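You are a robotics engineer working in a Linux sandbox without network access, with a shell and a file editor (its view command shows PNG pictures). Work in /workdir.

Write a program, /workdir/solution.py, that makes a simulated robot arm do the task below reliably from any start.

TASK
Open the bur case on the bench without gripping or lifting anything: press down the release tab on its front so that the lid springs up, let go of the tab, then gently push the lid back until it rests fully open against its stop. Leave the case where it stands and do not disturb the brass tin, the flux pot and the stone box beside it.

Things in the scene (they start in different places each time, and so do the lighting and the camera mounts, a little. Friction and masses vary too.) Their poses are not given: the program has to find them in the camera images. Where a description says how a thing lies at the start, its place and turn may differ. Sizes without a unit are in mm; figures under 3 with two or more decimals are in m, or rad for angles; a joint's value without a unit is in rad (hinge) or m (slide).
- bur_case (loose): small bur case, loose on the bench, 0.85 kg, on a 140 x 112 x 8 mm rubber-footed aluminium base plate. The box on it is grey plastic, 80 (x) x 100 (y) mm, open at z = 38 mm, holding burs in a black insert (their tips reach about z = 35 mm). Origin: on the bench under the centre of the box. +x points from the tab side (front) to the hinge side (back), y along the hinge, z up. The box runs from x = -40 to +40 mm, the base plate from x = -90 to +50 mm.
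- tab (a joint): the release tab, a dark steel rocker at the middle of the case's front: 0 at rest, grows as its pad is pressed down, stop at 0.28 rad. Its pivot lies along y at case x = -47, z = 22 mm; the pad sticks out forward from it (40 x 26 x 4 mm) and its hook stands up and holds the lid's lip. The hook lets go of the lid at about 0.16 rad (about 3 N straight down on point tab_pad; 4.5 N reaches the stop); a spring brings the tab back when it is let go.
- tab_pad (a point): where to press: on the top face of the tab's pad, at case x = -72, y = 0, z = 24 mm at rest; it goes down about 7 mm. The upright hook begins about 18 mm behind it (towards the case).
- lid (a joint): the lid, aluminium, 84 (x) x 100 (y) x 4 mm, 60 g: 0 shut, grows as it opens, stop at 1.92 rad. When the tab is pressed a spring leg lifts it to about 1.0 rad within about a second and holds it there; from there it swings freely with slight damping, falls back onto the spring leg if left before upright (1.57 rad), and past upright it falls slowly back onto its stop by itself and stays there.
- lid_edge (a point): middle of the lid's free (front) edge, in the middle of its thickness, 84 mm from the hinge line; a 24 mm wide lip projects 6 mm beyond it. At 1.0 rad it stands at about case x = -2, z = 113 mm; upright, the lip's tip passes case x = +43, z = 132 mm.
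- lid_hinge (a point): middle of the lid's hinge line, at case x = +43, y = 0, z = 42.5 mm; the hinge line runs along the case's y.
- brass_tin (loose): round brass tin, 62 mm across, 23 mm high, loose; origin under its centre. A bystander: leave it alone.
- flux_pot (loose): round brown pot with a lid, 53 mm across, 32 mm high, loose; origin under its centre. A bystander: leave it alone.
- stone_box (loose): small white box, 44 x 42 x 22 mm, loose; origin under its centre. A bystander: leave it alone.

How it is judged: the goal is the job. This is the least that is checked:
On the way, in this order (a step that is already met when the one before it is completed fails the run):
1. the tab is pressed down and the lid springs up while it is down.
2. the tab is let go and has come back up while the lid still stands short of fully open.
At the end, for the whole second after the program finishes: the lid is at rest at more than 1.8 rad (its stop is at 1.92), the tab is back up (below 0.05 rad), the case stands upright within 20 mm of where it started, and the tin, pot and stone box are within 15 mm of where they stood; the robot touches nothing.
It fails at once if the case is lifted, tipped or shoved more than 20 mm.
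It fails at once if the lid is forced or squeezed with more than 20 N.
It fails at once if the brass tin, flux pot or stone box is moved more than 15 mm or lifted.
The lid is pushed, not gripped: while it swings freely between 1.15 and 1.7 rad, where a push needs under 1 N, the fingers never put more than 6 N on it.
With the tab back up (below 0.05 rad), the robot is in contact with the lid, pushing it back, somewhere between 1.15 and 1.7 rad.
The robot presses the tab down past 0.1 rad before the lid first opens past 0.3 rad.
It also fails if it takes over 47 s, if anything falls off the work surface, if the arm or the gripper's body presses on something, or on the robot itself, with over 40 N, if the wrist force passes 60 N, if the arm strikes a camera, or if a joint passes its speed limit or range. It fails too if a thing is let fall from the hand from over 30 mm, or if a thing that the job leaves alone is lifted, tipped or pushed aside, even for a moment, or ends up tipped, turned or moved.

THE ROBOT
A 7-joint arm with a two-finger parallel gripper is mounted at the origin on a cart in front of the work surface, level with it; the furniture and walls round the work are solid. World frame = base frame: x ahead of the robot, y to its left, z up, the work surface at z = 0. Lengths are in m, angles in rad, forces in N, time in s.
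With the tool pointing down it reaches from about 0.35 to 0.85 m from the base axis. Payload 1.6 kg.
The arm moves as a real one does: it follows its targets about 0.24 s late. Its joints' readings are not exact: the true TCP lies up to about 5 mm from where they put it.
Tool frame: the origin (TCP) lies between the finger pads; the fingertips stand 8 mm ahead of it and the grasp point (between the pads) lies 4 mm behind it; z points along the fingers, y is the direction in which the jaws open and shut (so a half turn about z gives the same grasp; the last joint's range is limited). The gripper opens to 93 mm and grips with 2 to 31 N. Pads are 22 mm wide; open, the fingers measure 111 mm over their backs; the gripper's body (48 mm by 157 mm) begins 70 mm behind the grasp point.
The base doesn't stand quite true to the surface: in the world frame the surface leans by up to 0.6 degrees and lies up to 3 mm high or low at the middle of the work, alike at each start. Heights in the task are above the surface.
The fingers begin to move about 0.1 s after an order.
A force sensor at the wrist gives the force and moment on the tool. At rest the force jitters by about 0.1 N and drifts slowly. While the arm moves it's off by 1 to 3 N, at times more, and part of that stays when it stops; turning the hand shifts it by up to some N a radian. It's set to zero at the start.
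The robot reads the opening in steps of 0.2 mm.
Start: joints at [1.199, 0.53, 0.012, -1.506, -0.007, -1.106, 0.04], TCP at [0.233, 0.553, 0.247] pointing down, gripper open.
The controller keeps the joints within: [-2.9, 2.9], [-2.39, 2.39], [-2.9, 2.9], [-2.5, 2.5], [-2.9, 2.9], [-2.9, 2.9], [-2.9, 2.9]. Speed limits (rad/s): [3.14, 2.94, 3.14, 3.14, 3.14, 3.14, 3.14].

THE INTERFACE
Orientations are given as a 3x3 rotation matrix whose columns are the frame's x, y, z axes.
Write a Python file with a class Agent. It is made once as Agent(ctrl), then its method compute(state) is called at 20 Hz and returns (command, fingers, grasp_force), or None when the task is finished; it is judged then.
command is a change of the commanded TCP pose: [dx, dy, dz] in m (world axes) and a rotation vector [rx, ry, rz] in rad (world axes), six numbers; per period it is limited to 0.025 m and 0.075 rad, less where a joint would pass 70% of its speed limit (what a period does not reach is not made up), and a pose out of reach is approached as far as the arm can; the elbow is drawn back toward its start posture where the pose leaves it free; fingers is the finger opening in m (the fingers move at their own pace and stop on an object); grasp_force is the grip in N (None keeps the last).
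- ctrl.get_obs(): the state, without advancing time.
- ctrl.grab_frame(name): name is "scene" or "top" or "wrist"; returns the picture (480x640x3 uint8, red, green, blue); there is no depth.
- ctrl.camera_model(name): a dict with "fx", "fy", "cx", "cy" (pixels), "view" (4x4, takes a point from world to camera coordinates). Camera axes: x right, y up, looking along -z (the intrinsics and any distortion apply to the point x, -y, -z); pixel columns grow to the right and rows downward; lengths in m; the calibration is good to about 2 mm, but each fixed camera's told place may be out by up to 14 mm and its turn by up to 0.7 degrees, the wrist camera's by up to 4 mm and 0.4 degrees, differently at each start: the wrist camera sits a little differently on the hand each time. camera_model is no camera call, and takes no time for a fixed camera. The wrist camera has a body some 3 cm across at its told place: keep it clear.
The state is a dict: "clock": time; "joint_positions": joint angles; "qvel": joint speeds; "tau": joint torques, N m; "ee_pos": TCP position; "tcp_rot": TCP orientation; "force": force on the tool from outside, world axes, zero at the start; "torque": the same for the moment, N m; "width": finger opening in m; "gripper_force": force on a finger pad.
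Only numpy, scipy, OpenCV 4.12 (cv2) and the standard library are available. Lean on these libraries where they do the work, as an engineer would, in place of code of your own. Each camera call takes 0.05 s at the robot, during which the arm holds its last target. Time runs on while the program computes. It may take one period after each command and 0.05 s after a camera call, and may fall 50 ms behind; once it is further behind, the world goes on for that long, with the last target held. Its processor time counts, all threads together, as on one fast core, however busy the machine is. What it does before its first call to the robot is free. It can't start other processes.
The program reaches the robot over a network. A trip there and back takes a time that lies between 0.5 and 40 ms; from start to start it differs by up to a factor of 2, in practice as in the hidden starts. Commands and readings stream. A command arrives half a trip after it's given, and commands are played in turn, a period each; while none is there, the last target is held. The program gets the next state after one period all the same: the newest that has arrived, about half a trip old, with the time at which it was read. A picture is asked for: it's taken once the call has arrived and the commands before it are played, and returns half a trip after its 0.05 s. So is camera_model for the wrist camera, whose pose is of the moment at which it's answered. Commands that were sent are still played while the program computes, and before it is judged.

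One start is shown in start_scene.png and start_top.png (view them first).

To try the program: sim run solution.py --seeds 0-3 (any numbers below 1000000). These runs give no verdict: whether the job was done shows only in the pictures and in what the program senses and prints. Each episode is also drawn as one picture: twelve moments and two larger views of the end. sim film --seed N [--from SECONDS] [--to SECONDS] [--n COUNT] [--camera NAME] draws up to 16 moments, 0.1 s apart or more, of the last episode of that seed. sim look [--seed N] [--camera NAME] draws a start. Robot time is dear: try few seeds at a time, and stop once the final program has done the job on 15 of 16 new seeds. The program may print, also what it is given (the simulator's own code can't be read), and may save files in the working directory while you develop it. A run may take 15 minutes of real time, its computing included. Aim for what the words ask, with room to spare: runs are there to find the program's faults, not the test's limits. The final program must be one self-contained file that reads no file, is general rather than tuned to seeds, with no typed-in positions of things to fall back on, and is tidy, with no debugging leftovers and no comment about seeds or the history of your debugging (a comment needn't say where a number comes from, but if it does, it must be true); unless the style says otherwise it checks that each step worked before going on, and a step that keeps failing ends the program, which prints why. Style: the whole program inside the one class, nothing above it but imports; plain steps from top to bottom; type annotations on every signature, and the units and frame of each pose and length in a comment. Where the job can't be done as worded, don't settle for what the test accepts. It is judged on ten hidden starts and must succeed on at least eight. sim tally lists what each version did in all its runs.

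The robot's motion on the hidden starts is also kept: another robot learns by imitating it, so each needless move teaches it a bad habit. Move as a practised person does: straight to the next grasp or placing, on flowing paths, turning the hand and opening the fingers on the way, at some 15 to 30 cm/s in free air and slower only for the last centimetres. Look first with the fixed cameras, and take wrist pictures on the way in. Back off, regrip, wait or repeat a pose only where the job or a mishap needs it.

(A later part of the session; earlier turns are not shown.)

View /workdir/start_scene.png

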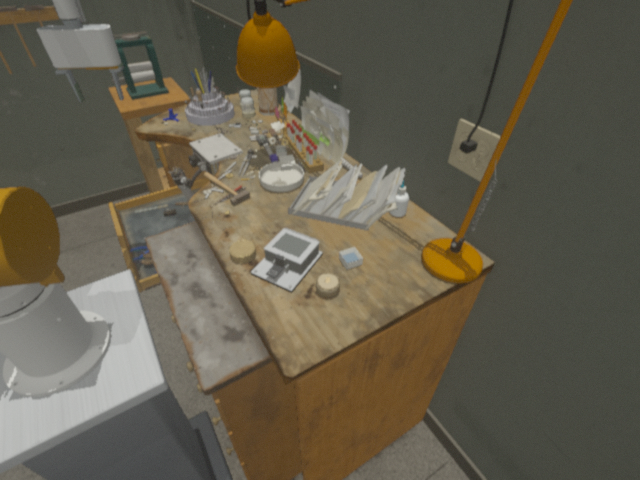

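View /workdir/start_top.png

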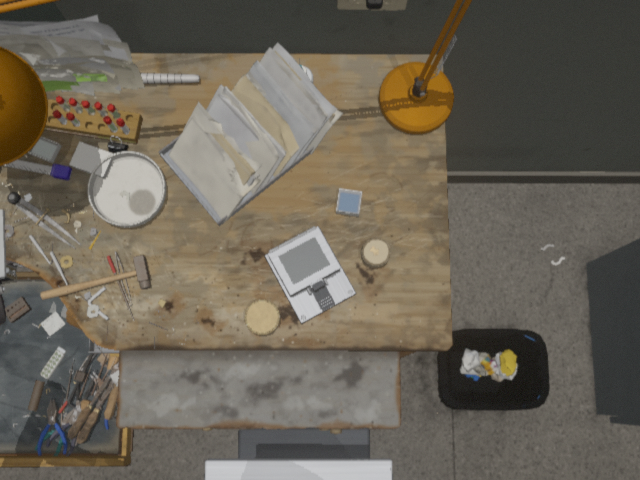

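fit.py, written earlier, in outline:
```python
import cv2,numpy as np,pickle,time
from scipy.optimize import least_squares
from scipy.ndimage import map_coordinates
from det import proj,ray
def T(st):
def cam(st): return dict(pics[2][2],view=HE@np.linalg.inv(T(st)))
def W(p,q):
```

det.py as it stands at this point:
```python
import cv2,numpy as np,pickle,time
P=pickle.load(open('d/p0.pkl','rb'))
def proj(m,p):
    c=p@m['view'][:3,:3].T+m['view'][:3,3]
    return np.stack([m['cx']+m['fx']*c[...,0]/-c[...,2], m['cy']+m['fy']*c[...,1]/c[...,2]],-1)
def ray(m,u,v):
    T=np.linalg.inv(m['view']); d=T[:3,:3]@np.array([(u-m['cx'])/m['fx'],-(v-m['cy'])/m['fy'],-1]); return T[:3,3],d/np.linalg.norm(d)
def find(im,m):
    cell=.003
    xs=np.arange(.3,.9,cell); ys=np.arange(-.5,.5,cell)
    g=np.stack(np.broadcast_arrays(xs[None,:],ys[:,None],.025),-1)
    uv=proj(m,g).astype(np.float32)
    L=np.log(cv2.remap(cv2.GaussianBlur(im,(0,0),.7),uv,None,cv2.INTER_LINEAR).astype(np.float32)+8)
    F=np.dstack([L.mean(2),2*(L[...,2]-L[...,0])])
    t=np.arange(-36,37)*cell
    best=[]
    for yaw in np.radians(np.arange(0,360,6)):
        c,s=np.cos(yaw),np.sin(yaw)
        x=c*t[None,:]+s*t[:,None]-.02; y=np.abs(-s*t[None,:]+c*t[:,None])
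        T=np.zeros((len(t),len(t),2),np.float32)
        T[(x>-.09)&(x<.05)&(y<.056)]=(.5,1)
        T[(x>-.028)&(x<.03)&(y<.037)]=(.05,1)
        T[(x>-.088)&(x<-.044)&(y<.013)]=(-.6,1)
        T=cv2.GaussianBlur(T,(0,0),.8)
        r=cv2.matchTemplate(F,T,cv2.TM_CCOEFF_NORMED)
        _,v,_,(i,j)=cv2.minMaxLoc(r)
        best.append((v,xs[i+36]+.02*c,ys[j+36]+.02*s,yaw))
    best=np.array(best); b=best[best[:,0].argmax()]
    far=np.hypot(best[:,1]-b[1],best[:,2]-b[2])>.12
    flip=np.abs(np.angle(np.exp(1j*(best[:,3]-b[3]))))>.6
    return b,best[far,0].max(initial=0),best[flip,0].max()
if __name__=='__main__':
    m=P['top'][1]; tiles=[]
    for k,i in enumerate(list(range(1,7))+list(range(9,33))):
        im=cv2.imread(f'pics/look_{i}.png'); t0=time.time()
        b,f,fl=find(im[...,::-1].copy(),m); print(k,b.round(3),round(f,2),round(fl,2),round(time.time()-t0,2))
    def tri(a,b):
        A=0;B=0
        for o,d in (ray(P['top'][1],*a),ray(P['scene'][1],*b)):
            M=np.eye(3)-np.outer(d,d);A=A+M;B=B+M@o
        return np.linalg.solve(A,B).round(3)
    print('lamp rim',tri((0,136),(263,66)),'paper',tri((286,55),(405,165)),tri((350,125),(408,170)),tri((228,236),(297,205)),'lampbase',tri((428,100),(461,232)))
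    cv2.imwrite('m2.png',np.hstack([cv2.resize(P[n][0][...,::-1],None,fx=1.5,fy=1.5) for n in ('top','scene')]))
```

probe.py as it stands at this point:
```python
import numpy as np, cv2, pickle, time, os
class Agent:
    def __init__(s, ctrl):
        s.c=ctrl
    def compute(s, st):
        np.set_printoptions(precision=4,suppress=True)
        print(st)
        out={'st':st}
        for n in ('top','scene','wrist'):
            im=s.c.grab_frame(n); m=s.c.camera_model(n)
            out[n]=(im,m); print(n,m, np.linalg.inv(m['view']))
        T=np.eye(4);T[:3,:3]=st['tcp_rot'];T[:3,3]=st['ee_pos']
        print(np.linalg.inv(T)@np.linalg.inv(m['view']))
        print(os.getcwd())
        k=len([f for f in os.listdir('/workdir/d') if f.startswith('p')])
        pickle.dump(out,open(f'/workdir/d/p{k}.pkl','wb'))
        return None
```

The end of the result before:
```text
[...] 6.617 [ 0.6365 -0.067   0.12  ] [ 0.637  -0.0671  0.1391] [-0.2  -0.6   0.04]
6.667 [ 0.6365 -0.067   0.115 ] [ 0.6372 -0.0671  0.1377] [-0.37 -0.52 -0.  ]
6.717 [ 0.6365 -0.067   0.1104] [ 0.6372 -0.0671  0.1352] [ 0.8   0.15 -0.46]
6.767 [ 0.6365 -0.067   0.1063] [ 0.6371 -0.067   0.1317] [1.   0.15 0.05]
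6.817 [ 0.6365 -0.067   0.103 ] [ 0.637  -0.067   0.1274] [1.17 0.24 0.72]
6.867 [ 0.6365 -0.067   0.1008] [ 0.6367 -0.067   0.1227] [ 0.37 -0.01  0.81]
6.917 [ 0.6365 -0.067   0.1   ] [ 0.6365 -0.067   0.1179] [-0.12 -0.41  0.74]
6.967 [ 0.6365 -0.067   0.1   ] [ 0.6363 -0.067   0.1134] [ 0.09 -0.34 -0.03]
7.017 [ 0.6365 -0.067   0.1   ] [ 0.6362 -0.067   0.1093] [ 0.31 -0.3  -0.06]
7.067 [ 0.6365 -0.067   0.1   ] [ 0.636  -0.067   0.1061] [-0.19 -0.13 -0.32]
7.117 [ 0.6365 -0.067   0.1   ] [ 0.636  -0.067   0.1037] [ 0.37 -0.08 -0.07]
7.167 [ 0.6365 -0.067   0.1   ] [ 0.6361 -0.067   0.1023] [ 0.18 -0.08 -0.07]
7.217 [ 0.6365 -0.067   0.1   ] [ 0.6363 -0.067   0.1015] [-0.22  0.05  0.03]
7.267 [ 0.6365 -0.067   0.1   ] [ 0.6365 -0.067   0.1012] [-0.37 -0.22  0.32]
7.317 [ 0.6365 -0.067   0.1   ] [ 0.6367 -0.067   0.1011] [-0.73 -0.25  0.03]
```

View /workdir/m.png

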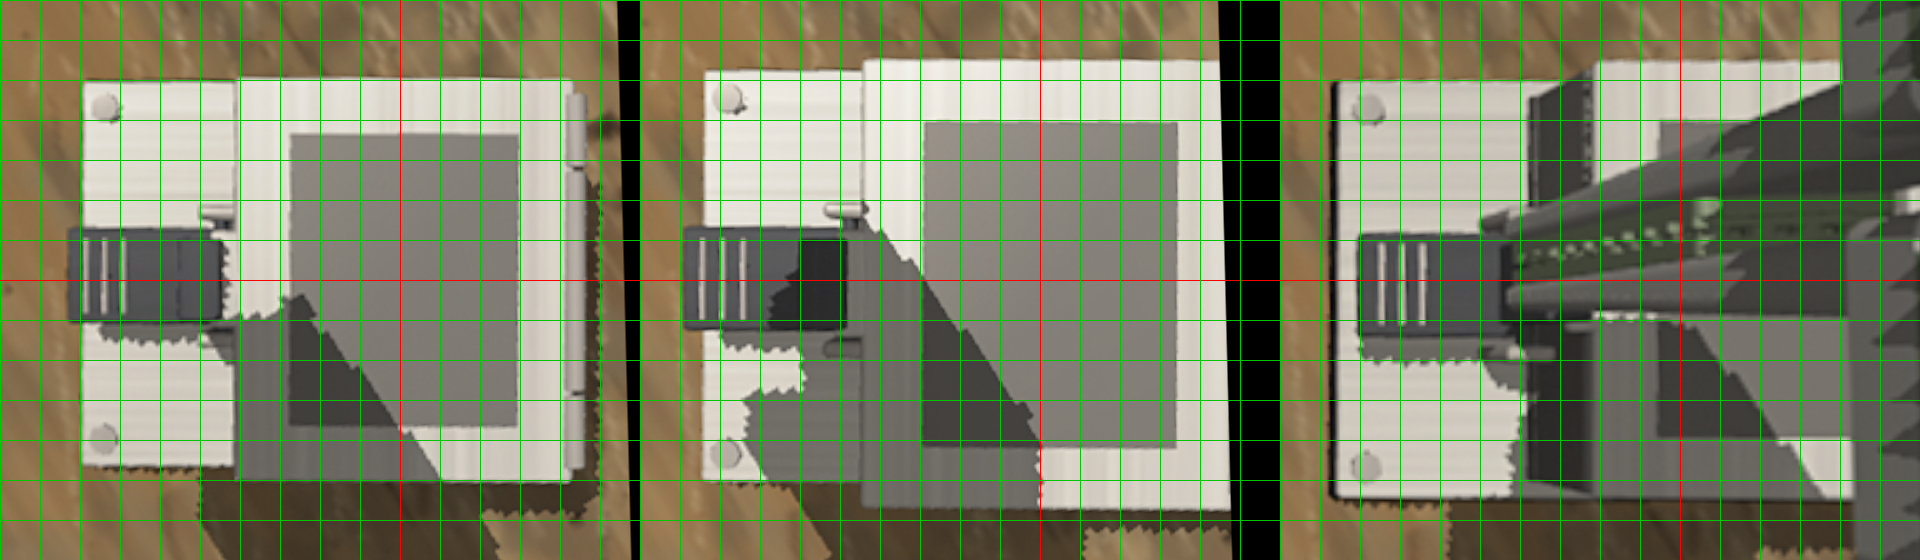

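```bash
cd /workdir; cat > fit2.py <<'E'
from fit import *
print(np.linalg.inv(HE))
def model(g):
    zl,x0,x1,py,zp,padx=g
    S=[((-90,-54,zp),(-90,-18,zp),(1,0)),((-90,18,zp),(-90,54,zp),(1,0)),
       ((-88,56,zp),(-52,56,zp),(0,-1)),((-88,-56,zp),(-52,-56,zp),(0,1)),
       ((-38,50,zl),(38,50,zl),(0,-1)),((-38,-50,zl),(38,-50,zl),(0,1)),
       ((x0,-33,zl),(x0,33,zl),(-1,0)),((x1,-33,zl),(x1,33,zl),(1,0)),
       ((-24,py,zl),(26,py,zl),(0,1)),((-24,-py,zl),(26,-py,zl),(0,-1)),
       ((-84,13,24),(-62,13,24),(0,1)),((-84,-13,24),(-62,-13,24),(0,-1))]
    q=np.vstack([np.linspace(a,b,12) for a,b,n in S])*1e-3
    t=np.vstack([np.tile(np.subtract(b,a),(12,1)) for a,b,n in S]).astype(float);t/=np.linalg.norm(t,axis=1)[:,None]
    n=np.vstack([np.tile(n+(0,),(12,1)) for a,b,n in S]);return q,t,n
def match(L,m,p,g,R):
    q,t,n=model(g);uv=proj(m,W(p,q));tt=proj(m,W(p,q+t*1e-3))-uv;nn=proj(m,W(p,q+n*1e-3))-uv
    N=tt[:,::-1]*[1,-1];N/=np.linalg.norm(N,axis=1)[:,None];N*=np.sign((N*nn).sum(1))[:,None]
    s=np.arange(-R,R+.01,.25);P=uv[:,None]+s[None,:,None]*N[:,None]
    G=np.gradient(map_coordinates(L,[P[...,1],P[...,0]],order=1),axis=1)*4
    k=G.argmax(1);ok=(G.max(1)>6)&(k>0)&(k<len(s)-1)&(uv[:,1]<384)&~((uv[:,1]>283)&(abs(uv[:,0]-288)<22+(uv[:,1]-283)*.2))&(uv[:,1]>4)&(uv[:,0]<635)
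    return uv+s[k,None]*N,N,ok
g=np.array([44.5,-27.5,29.5,36.4,8,0]);res={}
def fitp(i,m,p):
    L=cv2.GaussianBlur(pics[i][1][...,2].astype('f4'),(0,0),1)
    for R in (12,6,3,3):
        U,N,ok=match(L,m,p,g,R)
        r=least_squares(lambda p:((proj(m,W(p,model(g)[0]))-U)*N).sum(1)[ok],p,loss='cauchy',f_scale=R/4);p=r.x
    return p,U,N,ok,r
for it in range(2):
  for i in (5,8,9,13,14,15):
    res[i]=fitp(i,pics[i][2],np.array([0.5597,-0.1084,-0.003,3.69]));print(i,res[i][0],res[i][3].sum(),np.median(abs(res[i][4].fun)))
  def f(x):
    gg=np.r_[x[:4],8,0];return np.concatenate([((proj(pics[i][2],W(x[4+4*k:8+4*k],model(gg)[0]))-r[1])*r[2]).sum(1)[r[3]] for k,(i,r) in enumerate(res.items())])
  r=least_squares(f,np.concatenate([g[:4]]+[r[0] for r in res.values()]),loss='cauchy',f_scale=.5,x_scale='jac');g[:4]=r.x[:4];print(g)
from scipy.spatial.transform import Rotation as Ro,Slerp
sts={l[0]['clock']:l[0] for l in log};sts.update({p[4]['clock']:p[4] for p in pics});ts=sorted(sts)
sl=Slerp(ts,Ro.from_matrix([sts[t]['tcp_rot'] for t in ts]));E=np.array([sts[t]['ee_pos'] for t in ts])
for i in (3,4,7,12):
    for dt in (0,.0125,.025,.0375,.05,.0625):
        t=pics[i][4]['clock']-dt;st={'tcp_rot':sl(t).as_matrix(),'ee_pos':np.array([np.interp(t,ts,E[:,k]) for k in range(3)])}
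        r=fitp(i,cam(st),res[5][0]);print(i,dt,r[0],r[3].sum(),np.median(abs(r[4].fun)).round(2))
E
python3 fit2.py
```

```text
[[ 0.0008  0.961   0.2764  0.074 ]
 [ 1.     -0.001   0.0006  0.012 ]
 [ 0.0008  0.2764 -0.961  -0.1428]
 [ 0.      0.      0.      1.    ]]
5 [ 0.553  -0.1147 -0.0056  3.6918] 116 0.478714642119064
8 [ 0.5528 -0.1141 -0.0059  3.69  ] 106 0.4927705263759304
9 [ 0.5523 -0.1146 -0.0082  3.6962] 80 0.3231156735722256
13 [ 0.5595 -0.1082 -0.0075  3.6931] 142 0.4950273410240146
14 [ 0.5596 -0.1083 -0.0065  3.6931] 144 0.529932874044145
15 [ 0.5598 -0.1085 -0.0057  3.6975] 143 0.754670281600235
[ 49.6215 -27.3896  29.4216  36.3508   8.       0.    ]
5 [ 0.5522 -0.1151 -0.0106  3.6968] 115 0.2900351016144371
8 [ 0.5519 -0.1146 -0.0101  3.6954] 106 0.2603356048459925
9 [ 0.5521 -0.1148 -0.0093  3.6976] 80 0.3000945787038933
13 [ 0.5598 -0.108  -0.0103  3.6926] 141 0.25607391095618914
14 [ 0.5599 -0.1081 -0.0095  3.694 ] 144 0.2568305485687403
15 [ 0.5601 -0.1081 -0.0089  3.6945] 143 0.24992458046177027
[ 49.0596 -27.5224  29.3433  36.3709   8.       0.    ]
3 0 [ 0.5436 -0.1098 -0.0121  3.6855] 47 0.22
3 0.0125 [ 0.5482 -0.1154 -0.0115  3.6816] 41 0.22
3 0.025 [ 0.557  -0.1264 -0.0085  3.6672] 120 0.51
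3 0.0375 [ 0.5559 -0.1231 -0.0084  3.6715] 119 0.5
3 0.05 [ 0.5548 -0.1197 -0.0083  3.6754] 119 0.5
3 0.0625 [ 0.5538 -0.1163 -0.0083  3.6787] 119 0.48
4 0 [ 0.5475 -0.1113 -0.0123  3.6746] 51 0.23
4 0.0125 [ 0.5463 -0.1088 -0.0121  3.6778] 52 0.24
4 0.025 [ 0.557  -0.1249 -0.0103  3.6783] 144 0.26
4 0.0375 [ 0.5557 -0.1223 -0.0102  3.6813] 144 0.26
4 0.05 [ 0.5546 -0.1197 -0.01    3.6838] 144 0.27
4 0.0625 [ 0.5534 -0.1171 -0.0099  3.6866] 144 0.27
7 0 [ 0.5518 -0.1148 -0.0186  3.696 ] 115 0.26
7 0.0125 [ 0.5519 -0.1148 -0.0168  3.6959] 115 0.27
7 0.025 [ 0.552  -0.1148 -0.0151  3.6959] 115 0.26
7 0.0375 [ 0.5521 -0.1148 -0.0135  3.6958] 115 0.26
7 0.05 [ 0.5521 -0.1148 -0.0117  3.6958] 115 0.29
7 0.0625 [ 0.5522 -0.1148 -0.01    3.6958] 115 0.27
12 0 [ 0.5502 -0.1025 -0.0105  3.6154] 144 0.26
12 0.0125 [ 0.5506 -0.1038 -0.0105  3.6324] 144 0.26
12 0.025 [ 0.5509 -0.1051 -0.0106  3.6493] 144 0.26
12 0.0375 [ 0.5512 -0.1063 -0.0106  3.6664] 144 0.26
12 0.05 [ 0.5516 -0.1076 -0.0105  3.6835] 144 0.26
12 0.0625 [ 0.552  -0.1089 -0.0106  3.7006] 144 0.26
```

```bash
cd /workdir; cat > solution.py <<'E'
from typing import Any, Generator, Iterator, Optional

import cv2
import numpy as np
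from scipy.interpolate import BPoly, make_interp_spline
from scipy.ndimage import map_coordinates
from scipy.optimize import least_squares
from scipy.spatial.transform import Rotation


class Agent:
    """Opens the bur case with shut fingers: presses its tab, lets go, pushes the lid over.

    Units are m, rad, s and N. "World" is the robot's base frame. "Case" is the case's frame:
    origin on the bench under the box, x from tab to hinge, z up. A case pose is
    (x, y, z, yaw) in the world. The hand always points down and is steered by its fingertips.
    """

    PERIOD = 0.05  # s
    TRIES = 3  # of each step

    # The hand
    TIP_AHEAD = 0.008  # m from the TCP to the fingertips, tool z
    TIP_HALF_WIDTH = 0.011  # m, tool x
    GRIP = 10.0  # N, keeps the fingers together
    PICTURE_AGE = 0.06  # s by which a picture is older than the state that comes with it
    # px (column, row): what the shut hand hides of a wrist picture, with room for the mount's play
    HAND_OUTLINE = ((0, 479), (0, 410), (110, 410), (130, 372), (236, 372), (262, 266),
                    (320, 266), (330, 372), (410, 372), (425, 410), (639, 410), (639, 479))

    # Motion
    TRAVEL_SPEED = 0.28  # m/s
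    NEAR_SPEED = 0.18  # m/s, round the case
    PUSH_SPEED = 0.06  # m/s, against the lid
    TOUCH_SPEED = 0.02  # m/s, onto the tab
    ACCELERATION = 0.6  # m/s^2
    TURN_RATE = 1.3  # rad/s
    PRESS_FORCE = 6.5  # N, a little more than takes the tab to its stop
    BUMP_FORCE = 15.0  # N, more than any step needs

    # The case
    PAD = np.array([-0.072, 0.0, 0.024])  # m, case: where to press
    HINGE = np.array([0.043, 0.0, 0.0425])  # m, case
    LID_LENGTH = 0.084  # m from the hinge to the free edge
    LIP_LENGTH = 0.090  # m from the hinge to the tip of the lip
    LID_SPRUNG = 1.0  # rad, on the spring leg
    LID_PUSHED = 1.78  # rad, well past upright and short of the stop
    UP = np.array([0.0, 0.0, 1.0])  # world and case

    # Edges of the shut case: start and end (mm, case), and direction (x, y) to the brighter side
    EDGES = (
        ((-90, -52, 8), (-90, -18, 8), (1, 0)),  # base plate
        ((-90, 18, 8), (-90, 52, 8), (1, 0)),
        ((-87, 55, 8), (-52, 55, 8), (0, -1)),
        ((-87, -55, 8), (-52, -55, 8), (0, 1)),
        ((-84, 13, 24), (-62, 13, 24), (0, 1)),  # pad
        ((-84, -13, 24), (-62, -13, 24), (0, -1)),
        ((-38, 50, 44.5), (38, 50, 44.5), (0, -1)),  # lid
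        ((-38, -50, 44.5), (38, -50, 44.5), (0, 1)),
        ((-27.5, -33, 44.5), (-27.5, 33, 44.5), (-1, 0)),  # grey panel on the lid
        ((29.5, -33, 44.5), (29.5, 33, 44.5), (1, 0)),
        ((-24, 36.3, 44.5), (26, 36.3, 44.5), (0, 1)),
        ((-24, -36.3, 44.5), (26, -36.3, 44.5), (0, -1)),
    )

    def __init__(self, ctrl: Any) -> None:
        self.ctrl = ctrl
        # m, case: points along the edges, and unit vectors across them
        self.edge_points = np.vstack([np.linspace(a, b, 12) for a, b, _ in self.EDGES]) / 1000
        self.edge_normals = np.repeat([(*n, 0.0) for _, _, n in self.EDGES], 12, axis=0)
        self.past_hand = cv2.fillPoly(np.ones((480, 640), np.uint8), [np.array(self.HAND_OUTLINE)], 0)

        self.state = ctrl.get_obs()
        rot = self.state["tcp_rot"]
        self.tip = self.state["ee_pos"] - self.TIP_AHEAD * self.UP  # m, world: commanded fingertips
        self.yaw = float(np.arctan2(rot[1, 0], rot[0, 0]))  # rad, world: commanded tool x
        self.velocity = np.zeros(3)  # m/s, world: commanded
        self.case = np.zeros(4)  # case pose, set by find_case
        self.half_turns = 0  # between the case's yaw and the hand's
        # The wrist camera's model, with its view taking points from the tool frame
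        self.wrist = dict(ctrl.camera_model("wrist"))
        self.wrist["view"] = self.wrist["view"] @ self.transform(rot, self.state["ee_pos"])
        self.script = self.run()

    def compute(self, state: dict) -> Optional[tuple]:
        self.state = state
        return next(self.script, None)

    # ------------------------------------------------------------------ the job

    def run(self) -> Iterator[tuple]:
        try:
            self.find_case()
            yield from self.travel_to_case()
            yield from self.release_lid()
            yield from self.open_lid()
            print("Done: the lid rests fully open.")
        except RuntimeError as reason:
            print(f"Stopped: {reason}.")
            if self.tip[2] < 0.16:
                yield from self.glide([np.append(self.tip[:2], 0.18)], self.NEAR_SPEED, guarded=False)

    def find_case(self) -> None:
        """Finds the case in the top camera's picture."""
        camera = self.ctrl.camera_model("top")
        for _ in range(self.TRIES):
            picture = self.ctrl.grab_frame("top")
            centre, yaw = self.match_plate(picture, camera)
            # The plate looks much alike from all four sides: its edges tell where the tab is.
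            fits = []
            for turn in yaw + np.arange(4) * np.pi / 2:
                guess = np.array([*(centre + 0.02 * np.array([np.cos(turn), np.sin(turn)])), 0.0, turn])
                fits.append(self.fit_case(picture, camera, guess, 0.009, free_height=False))
            pose, quality = max(fits, key=lambda fit: fit[1])
            if quality > 0.5:
                self.case = pose
                return
        raise RuntimeError("the case is not to be seen in the top camera")

    def travel_to_case(self) -> Iterator[tuple]:
        """Swings over the bench and down towards the tab, shutting the fingers and turning the hand."""
        # The hand's long side lies along the hinge, clear of the lid's swing. Of the two such
        # yaws, take the one that turns both the hand and its last joint little.
        spot = self.press_spot()
        easy_yaw = (self.yaw + np.arctan2(spot[1], spot[0])) / 2
        self.half_turns = round((easy_yaw - self.case[3]) / np.pi)
        heading = (spot - self.tip) * [1, 1, 0]
        heading /= np.linalg.norm(heading)
        bend = np.append((spot - 0.07 * heading)[:2], self.tip[2])  # m, world
        yield from self.glide([bend, spot - 0.015 * heading + 0.13 * self.UP],
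                              self.TRAVEL_SPEED, self.NEAR_SPEED)
        yield from self.sight_case(0.045)

    def release_lid(self) -> Iterator[tuple]:
        """Presses the tab, lets it go, and rises to the front of the sprung lid."""
        for attempt in range(self.TRIES):
            spot = self.press_spot()
            yield from self.glide([self.lead_point(), spot + 0.08 * self.UP, spot + 0.045 * self.UP],
                                  self.NEAR_SPEED, 0.1)
            yield from self.sight_case(0.009)
            spot = self.press_spot()
            yield from self.glide([self.lead_point(), spot + 0.02 * self.UP, spot + 0.006 * self.UP],
                                  0.1, self.TOUCH_SPEED)
            yield from self.press_tab(self.PRESS_FORCE + 2.0 * attempt)

            ready = self.push_spot(self.LID_SPRUNG, 0.02)
            yield from self.glide([np.append(self.tip[:2], ready[2]), ready], self.NEAR_SPEED, 0.1)
            if self.lid_is_up():
                return
        raise RuntimeError("the lid stays shut although the tab was pressed")

    def press_tab(self, force: float) -> Iterator[tuple]:
        """Lowers the fingertips, the slower the more the tab resists, until it is held at its stop."""
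        floor = self.press_spot()[2] - 0.022  # m, world z: lower than the tab can go
        readings = []  # N, world z
        held = 0.0  # s
        for _ in range(round(6.0 / self.PERIOD)):
            readings.append(self.state["force"][2])
            load = readings[-1] - np.median(readings[:6])
            held = held + self.PERIOD if load > 0.75 * force else 0.0
            if held > 0.4:
                return
            if self.tip[2] < floor:
                break
            speed = self.TOUCH_SPEED * np.clip(1.0 - load / force, -0.5, 1.0)
            yield self.command(self.tip - speed * self.PERIOD * self.UP, self.yaw)
        raise RuntimeError("the fingers do not feel the tab")

    def open_lid(self) -> Iterator[tuple]:
        """Pushes the lid past upright along the arc of its lip, and draws back as it settles."""
        for attempt in range(self.TRIES):
            if attempt:
                ready = self.push_spot(self.LID_SPRUNG, 0.02)
                behind = self.push_spot(self.LID_SPRUNG, 0.06)
                yield from self.glide([np.append(behind[:2], self.tip[2] + 0.02), behind, ready],
                                      self.NEAR_SPEED, 0.1)
            angles = np.linspace(self.LID_SPRUNG, self.LID_PUSHED + 0.04 * attempt, 20)
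            yield from self.follow(np.array([self.tip] + [self.push_spot(a) for a in angles]),
                                   self.PUSH_SPEED)
            clear = self.to_world(self.case, np.array([0.015, 0.0, 0.17]))
            yield from self.glide([clear], self.NEAR_SPEED)
            for _ in range(self.TRIES):
                yield from self.hold(0.25)
                if self.lid_angle() > 1.85:
                    return
        raise RuntimeError("the lid does not stay open")

    def sight_case(self, reach: float) -> Iterator[tuple]:
        """Corrects the case pose, by up to about reach (m), from a wrist picture taken on the move."""
        for _ in range(self.TRIES):
            picture, camera = self.wrist_picture()
            pose, quality = self.fit_case(picture, camera, self.case, reach, free_height=True)
            if quality > 0.5:
                self.case = pose
                return
            yield from self.glide([self.press_spot() + 0.12 * self.UP], self.NEAR_SPEED)
            yield from self.hold(0.4)
            reach = 0.045
        raise RuntimeError("the wrist camera does not find the case")

    # ------------------------------------------------------------------ places

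    def press_spot(self) -> np.ndarray:
        """Fingertips (m, world) on the tab. The pad tilts away and bears on their edge nearest
        the case, so that edge goes to the pressing point, which also keeps them off the hook."""
        return self.to_world(self.case, self.PAD - [self.TIP_HALF_WIDTH - 0.002, 0.0, 0.0])

    def push_spot(self, angle: float, gap: float = 0.0) -> np.ndarray:
        """Fingertips (m, world) with the fingers' side gap (m) short of the lid at angle (rad)."""
        overlap = 0.018  # m by which the fingertips reach below the lip
        height = self.LIP_LENGTH * np.sin(angle) - overlap  # m above the hinge
        # Before upright the lip rests on the fingers' side; after it the fingertips meet the lid.
        touch = min(-self.LIP_LENGTH * np.cos(angle), -height / np.tan(angle))  # m behind the hinge
        return self.to_world(self.case, self.HINGE + [touch - 0.002 - self.TIP_HALF_WIDTH - gap, 0.0, height])

    def lead_point(self) -> np.ndarray:
        """A control point (m, world) that lets a curve carry on from the present motion."""
        return self.tip + 0.12 * self.velocity

    # ------------------------------------------------------------------ motion

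    def glide(self, controls: list, speed: float, end_speed: float = 0.0,
              guarded: bool = True) -> Iterator[tuple]:
        """Moves the fingertips along the Bezier curve with these further control points (m, world)."""
        curve = BPoly(np.array([self.tip, *controls])[:, None, :], [0.0, 1.0])
        yield from self.follow(curve(np.linspace(0.0, 1.0, 60)), speed, end_speed, guarded)

    def follow(self, path: np.ndarray, speed: float, end_speed: float = 0.0,
               guarded: bool = True) -> Iterator[tuple]:
        """Moves the fingertips along path (m, world) at speed (m/s), squaring the hand to the case."""
        arc = np.append(0.0, np.cumsum(np.linalg.norm(np.diff(path, axis=0), axis=1) + 1e-9))  # m
        length = arc[-1]
        start_yaw = self.yaw
        turn = self.case[3] + self.half_turns * np.pi - start_yaw
        speed = min(speed, self.TURN_RATE * length / (1.5 * abs(turn) + 1e-9))

        marks = [0.0]  # m along the path, one for each period
        now = float(np.linalg.norm(self.velocity))  # m/s
        change = self.ACCELERATION * self.PERIOD  # m/s
        while marks[-1] < length:
            braking = np.sqrt(end_speed ** 2 + self.ACCELERATION * (length - marks[-1]))
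            now = min(np.clip(speed, now - change, now + change), braking)
            marks.append(marks[-1] + now * self.PERIOD)

        point_at = make_interp_spline(arc / length, path, k=1)
        for share in np.array(marks[1:]) / marks[-1]:
            if guarded and np.linalg.norm(self.state["force"]) > self.BUMP_FORCE:
                raise RuntimeError("the hand has bumped into something")
            yield self.command(point_at(share), start_yaw + turn * share ** 2 * (3 - 2 * share))

    def hold(self, seconds: float) -> Iterator[tuple]:
        for _ in range(round(seconds / self.PERIOD)):
            yield self.command(self.tip, self.yaw)

    def command(self, tip: np.ndarray, yaw: float) -> tuple:
        """The order that takes the fingertips to tip (m, world) and the hand to yaw (rad, world)."""
        step = np.array([*(tip - self.tip), 0.0, 0.0, yaw - self.yaw])
        self.tip, self.yaw, self.velocity = tip, yaw, step[:3] / self.PERIOD
        return step, 0.0, self.GRIP

    # ------------------------------------------------------------------ vision

    def wrist_picture(self) -> tuple[np.ndarray, dict]:
        """A wrist picture, and the camera's model (view from the world) at the moment it was taken."""
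        before = self.ctrl.get_obs()
        picture = self.ctrl.grab_frame("wrist")
        after = self.ctrl.get_obs()
        share = 1.0 - self.PICTURE_AGE / max(after["clock"] - before["clock"], self.PERIOD)
        turn = Rotation.from_matrix(after["tcp_rot"] @ before["tcp_rot"].T).as_rotvec()
        tool = self.transform(Rotation.from_rotvec(share * turn).as_matrix() @ before["tcp_rot"],
                              before["ee_pos"] + share * (after["ee_pos"] - before["ee_pos"]))
        return picture, dict(self.wrist, view=self.wrist["view"] @ np.linalg.inv(tool), clear=self.past_hand)

    def match_plate(self, picture: np.ndarray, camera: dict) -> tuple[np.ndarray, float]:
        """Centre (x, y in m, world) and yaw (rad, world) of the best match to the case seen from above."""
        cell = 0.004  # m
        xs, ys = np.arange(0.25, 0.95, cell), np.arange(-0.5, 0.5, cell)  # m, world: the arm's reach
        plane = np.stack(np.broadcast_arrays(xs[None, :], ys[:, None], self.PAD[2]), axis=-1)
        plan = cv2.remap(cv2.GaussianBlur(picture, (0, 0), 0.8),
                         self.project(camera, plane).astype(np.float32), None, cv2.INTER_LINEAR)
        plan = np.log(plan.astype(np.float32) + 8)
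        # Brightness, and blue against red, which sets metal apart from wood even in shadow
        features = np.dstack([plan.mean(axis=2), 2 * (plan[..., 2] - plan[..., 0])])

        half = 27  # cells
        dx, dy = np.meshgrid(*[np.arange(-half, half + 1) * cell] * 2)  # m, world, from the plate's centre
        matches = []
        for yaw in np.radians(np.arange(0, 360, 6)):
            x = np.cos(yaw) * dx + np.sin(yaw) * dy - 0.02  # m, case
            y = np.abs(np.cos(yaw) * dy - np.sin(yaw) * dx)
            template = np.zeros((*x.shape, 2), np.float32)
            template[(x > -0.090) & (x < 0.050) & (y < 0.056)] = (0.5, 1.0)  # plate and lid
            template[(x > -0.028) & (x < 0.030) & (y < 0.037)] = (0.05, 1.0)  # panel
            template[(x > -0.088) & (x < -0.044) & (y < 0.013)] = (-0.6, 1.0)  # tab
            scores = cv2.matchTemplate(features, cv2.GaussianBlur(template, (0, 0), 0.7), cv2.TM_CCOEFF_NORMED)
            _, score, _, (column, row) = cv2.minMaxLoc(scores)
            matches.append((score, xs[column + half], ys[row + half], yaw))
        _, x, y, yaw = max(matches)
        return np.array([x, y]), yaw

    def fit_case(self, picture: np.ndarray, camera: dict, guess: np.ndarray, reach: float,
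                 free_height: bool) -> tuple[np.ndarray, float]:
        """Fits the shut case's edges to a picture, searching within reach (m) of the pose guess.
        Returns the case pose and the share of the edge points in view that agree with it."""
        shade = self.shade(picture)
        points, normals = self.edge_points, self.edge_normals

        # Slide the edges over the bench to where most of them have the right contrast.
        steps = np.arange(-reach, reach + 1e-6, 0.003)  # m
        shifts = np.stack(np.broadcast_arrays(steps[:, None], steps, 0.0), axis=-1).reshape(-1, 1, 3)
        bright, dark = (self.sample(shade, camera, self.to_world(guess, points[::2] + side * normals[::2]) + shifts)
                        for side in (0.003, -0.003))
        votes = np.nansum(np.clip(bright - dark, -0.3, 0.3), axis=1)
        pose = guess + np.append(shifts[votes.argmax(), 0], 0.0)

        # Draw each point to the sharpest step across its edge, in ever narrower bands.
        free = np.array([1.0, 1.0, float(free_height), 1.0])
        for band in (0.006, 0.004, 0.003):  # m
            across = np.linspace(-band, band, 25)  # m
            lines = self.to_world(pose, points[:, None] + across[:, None] * normals[:, None])
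            profiles = self.sample(shade, camera, lines)
            in_view = ~np.isnan(profiles).any(axis=1)
            slopes = np.gradient(np.exp(np.nan_to_num(profiles)), axis=1)
            found = in_view & (profiles[:, -1] - profiles[:, 0] > 0.1)
            if found.sum() < 30:
                return guess, 0.0
            targets = self.project(camera, lines[found, slopes[found].argmax(axis=1)])  # px
            along = (self.project(camera, self.to_world(pose, points + 0.001 * np.cross(self.UP, normals)))
                     - self.project(camera, self.to_world(pose, points)))[found]
            sideways = along[:, ::-1] * [1, -1] / np.linalg.norm(along, axis=1, keepdims=True)

            def misses(change: np.ndarray) -> np.ndarray:
                seen = self.project(camera, self.to_world(pose + free * change, points[found]))
                return np.append(((seen - targets) * sideways).sum(axis=1), change)  # px

            fit = least_squares(misses, np.zeros(4), loss="soft_l1", f_scale=0.5,
                                x_scale=[1, 1, 1, 20], ftol=1e-3)
            pose = pose + free * fit.x
        return pose, float((np.abs(fit.fun[:-4]) < 1.5).sum() / in_view.sum())

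    def lid_is_up(self) -> bool:
        self.wrist_picture()
        return True

    def lid_angle(self) -> float:
        self.wrist_picture()
        return 1.9

    @staticmethod
    def shade(picture: np.ndarray) -> np.ndarray:
        """Logarithm of the blue channel: metal is bright in it, and a shadow keeps an edge's step."""
        return np.log(cv2.GaussianBlur(picture[..., 2].astype(np.float32), (0, 0), 0.8) + 8)

    def sample(self, shade: np.ndarray, camera: dict, points: np.ndarray) -> np.ndarray:
        """The picture's values at points (m, world); NaN outside it or behind the hand."""
        where = np.moveaxis(self.project(camera, points)[..., ::-1], -1, 0)  # px: rows, columns
        values = map_coordinates(shade, where, order=1, cval=np.nan)
        if "clear" in camera:
            values[map_coordinates(camera["clear"], where, order=0) == 0] = np.nan
        return values

    # ------------------------------------------------------------------ geometry

    @staticmethod
    def project(camera: dict, points: np.ndarray) -> np.ndarray:
        """Pixels (column, row) of points (m, world)."""
        x, y, z = np.moveaxis(points @ camera["view"][:3, :3].T + camera["view"][:3, 3], -1, 0)
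        return np.stack([camera["cx"] - camera["fx"] * x / z, camera["cy"] + camera["fy"] * y / z], axis=-1)

    @staticmethod
    def to_world(pose: np.ndarray, points: np.ndarray) -> np.ndarray:
        """Takes points (m) from the frame of a case pose to the world."""
        cos, sin = np.cos(pose[3]), np.sin(pose[3])
        return points @ np.array([[cos, sin, 0.0], [-sin, cos, 0.0], [0.0, 0.0, 1.0]]) + pose[:3]

    @staticmethod
    def transform(rotation: np.ndarray, position: np.ndarray) -> np.ndarray:
        """The 4x4 matrix that takes points (m) from a frame with this world pose to the world."""
        return np.vstack([np.column_stack([rotation, position]), [0.0, 0.0, 0.0, 1.0]])
E
cat > off.py <<'E'
import pickle,cv2,numpy as np,time
from solution import Agent
np.set_printoptions(precision=4,suppress=True,linewidth=170)
P=pickle.load(open('d/p0.pkl','rb'))
class C:
    def get_obs(s): return P['st']
    def camera_model(s,n): return P[n][1]
    def grab_frame(s,n): return s.im
c=C();a=Agent(c)
if __name__=='__main__':
    import glob,sys
    of=a.fit_case
    def f(*x,**k):
        r=of(*x,**k);qs.append(round(r[1],2));return r
    a.fit_case=f
    for k,i in enumerate(list(range(1,7))+list(range(9,len(glob.glob('pics/look_*'))+1))):
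        c.im=cv2.imread(f'pics/look_{i}.png')[...,::-1].copy();qs=[];t=time.process_time()
        try:a.find_case()
        except RuntimeError as e:print(e)
        print(k,a.case,qs,round(time.process_time()-t,2))
    from fit import pics,cam
    for i in (3,4,5,7,8,9,12,13,14,15):
        m=dict(pics[i][2] or cam(pics[i][3]),clear=a.past_hand);t=time.process_time()
        print(i,of(pics[i][1],m,np.array([.575,-.095,0,3.67]),.045,True),round(time.process_time()-t,3))
E
OMP_NUM_THREADS=1 python3 off.py
```

```text
0 [ 0.5694 -0.1228  0.      4.1742] [1.0, 0.2, 0.42, 0.31] 0.25
1 [ 0.492  -0.0669  0.      2.8777] [0.97, 0.33, 0.46, 0.0] 0.25
2 [ 0.5848 -0.0942  0.      3.7193] [0.96, 0.26, 0.47, 0.31] 0.26
3 [ 0.5815 -0.1038  0.      0.8229] [0.99, 0.42, 0.47, 0.0] 0.23
4 [0.5086 0.0166 0.     0.1342] [0.92, 0.33, 0.46, 0.38] 0.23
5 [ 0.5219 -0.0206  0.      5.8741] [0.88, 0.42, 0.42, 0.29] 0.25
6 [ 0.5329 -0.0701  0.      2.6349] [0.97, 0.3, 0.45, 0.28] 0.23
7 [ 0.6328 -0.0832  0.      4.559 ] [0.98, 0.28, 0.39, 0.44] 0.23
8 [ 0.5512 -0.1152  0.      3.4916] [0.97, 0.26, 0.49, 0.38] 0.24
9 [ 0.5936 -0.1298  0.      3.4901] [0.9, 0.23, 0.46, 0.37] 0.23
10 [ 0.5489 -0.0311  0.      4.1011] [0.96, 0.0, 0.45, 0.31] 0.22
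11 [ 0.4608 -0.0974  0.      3.2836] [0.93, 0.35, 0.47, 0.28] 0.22
12 [ 0.5865 -0.0834  0.      1.0014] [0.94, 0.38, 0.45, 0.28] 0.23
13 [0.5434 0.0028 0.     3.9333] [0.99, 0.22, 0.49, 0.31] 0.24
14 [ 0.5547 -0.1229  0.      4.0144] [0.99, 0.25, 0.42, 0.31] 0.23
15 [ 0.5066 -0.0548  0.      5.7283] [0.92, 0.27, 0.46, 0.0] 0.22
16 [ 0.5133 -0.0361  0.      0.6329] [0.96, 0.27, 0.5, 0.0] 0.21
17 [ 0.5203 -0.0169  0.      5.8255] [0.96, 0.24, 0.52, 0.21] 0.22
18 [ 0.551  -0.0391  0.      0.626 ] [0.86, 0.29, 0.46, 0.24] 0.23
19 [ 0.5432 -0.0742  0.      2.7124] [0.86, 0.26, 0.48, 0.29] 0.23
20 [ 0.5264 -0.1111  0.      1.7881] [0.94, 0.34, 0.49, 0.25] 0.24
21 [0.4832 0.0862 0.     0.6508] [0.86, 0.2, 0.47, 0.35] 0.26
22 [0.5099 0.0054 0.     0.4962] [0.89, 0.26, 0.43, 0.25] 0.26
23 [ 0.5529 -0.0261  0.      4.1818] [0.97, 0.3, 0.57, 0.33] 0.27
24 [ 0.5986 -0.0804  0.      3.4658] [0.99, 0.0, 0.48, 0.3] 0.25
25 [ 0.5115 -0.0008  0.      0.452 ] [0.93, 0.38, 0.48, 0.0] 0.25
26 [ 0.5212 -0.1     0.      3.6622] [0.97, 0.2, 0.49, 0.0] 0.25
27 [0.5745 0.012  0.     6.1062] [0.91, 0.33, 0.44, 0.33] 0.24
28 [ 0.5081 -0.0487  0.      0.2604] [0.99, 0.22, 0.49, 0.3] 0.24
29 [ 0.5301 -0.1306  0.      4.431 ] [0.98, 0.36, 0.47, 0.36] 0.25
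3 (array([ 0.5537, -0.1141, -0.001 ,  3.711 ]), 0.9097222222222222) 0.025
4 (array([ 0.5533, -0.1147, -0.0035,  3.7003]), 1.0) 0.021
5 (array([ 0.5533, -0.1147, -0.0046,  3.6957]), 0.9619047619047619) 0.022
7 (array([ 0.5533, -0.1144, -0.0042,  3.6949]), 0.9150943396226415) 0.021
8 (array([ 0.5534, -0.114 , -0.0045,  3.6928]), 0.9529411764705882) 0.023
9 (array([ 0.5534, -0.114 , -0.0046,  3.6946]), 1.0) 0.024
12 (array([ 0.5523, -0.1095, -0.0057,  3.6964]), 0.9615384615384616) 0.023
13 (array([ 0.5595, -0.1083, -0.0063,  3.6948]), 0.9652777777777778) 0.022
14 (array([ 0.5596, -0.1083, -0.0056,  3.6959]), 0.9722222222222222) 0.022
15 (array([ 0.5598, -0.1083, -0.0046,  3.6967]), 0.8263888888888888) 0.025
```

```bash
cd /workdir; sed -i 's/quality > 0.5/quality > 0.65/' solution.py; cat > dbg_tail.py <<'E'

import pickle, os
Base = Agent
class Agent(Base):
    def __init__(s, ctrl):
        s.log=[]; s.pics=[]; s.fits=[]
        super().__init__(ctrl)
    def compute(s, st):
        r=super().compute(st)
        g=s.script; names=[]
        while g is not None and hasattr(g,'gi_code'):
            names.append(g.gi_code.co_name); g=g.gi_yieldfrom
        s.log.append((st,s.tip.copy(),s.yaw,'/'.join(names[1:])))
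        if r is None:
            k=len([f for f in os.listdir('/workdir/d') if f.startswith('r')])
            key=f'r{k:02d}_{os.getpid()}_{int(s.case[3]*1000)}'
            pickle.dump(dict(log=s.log,pics=s.pics,case=s.case,ht=s.half_turns),open(f'/workdir/d/{key}.pkl','wb'))
            print(key,'half',s.half_turns%2,'q7',round(st['joint_positions'][6],2),[f for f in s.fits])
        return r
    def wrist_picture(s):
        p,c=super().wrist_picture(); s.pics.append((p,c,s.case.copy(),s.state['clock'])); return p,c
    def fit_case(s,*a,**k):
        p,q=super().fit_case(*a,**k)
        if q>.6 or k.get('free_height'): s.fits.append((p.round(4).tolist(),round(q,2)))
        return p,q
E
cat solution.py dbg_tail.py > dbg.py; sim run dbg.py --seeds 2-3
```

```text
seed 2: ran (8.08 s, 0.17 s of it while the program computed)
  peaks (forces smoothed over 0.04 s; joint_speed as a share of its limit): {'wrist_N': 20.41, 'joint_speed': 0.16}
  printed:
    Stopped: the hand has bumped into something.
    r00_1404_3694 half 1 q7 -0.65 [([0.5719, -0.1052, 0.0, 3.7018], 0.94), ([0.5528, -0.1138, -0.0034, 3.696], 0.87), ([0.5534, -0.1143, -0.0046, 3.6948], 0.97)]
seed 3: ran (10.55 s, 0.17 s of it while the program computed)
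  peaks (forces smoothed over 0.04 s; joint_speed as a share of its limit): {'wrist_N': 21.76, 'joint_speed': 0.2}
  printed:
    Done: the lid rests fully open.
    r01_1405_814 half 0 q7 -0.99 [([0.5592, -0.1229, 0.0, 0.8214], 1.0), ([0.5539, -0.1154, -0.0024, 0.8134], 0.83), ([0.5545, -0.1157, -0.0001, 0.8143], 0.92)]
seed 2 drawn, picture: /workdir/pics/film_4_2.png
seed 3 drawn, picture: /workdir/pics/film_4_3.png
2 run
```

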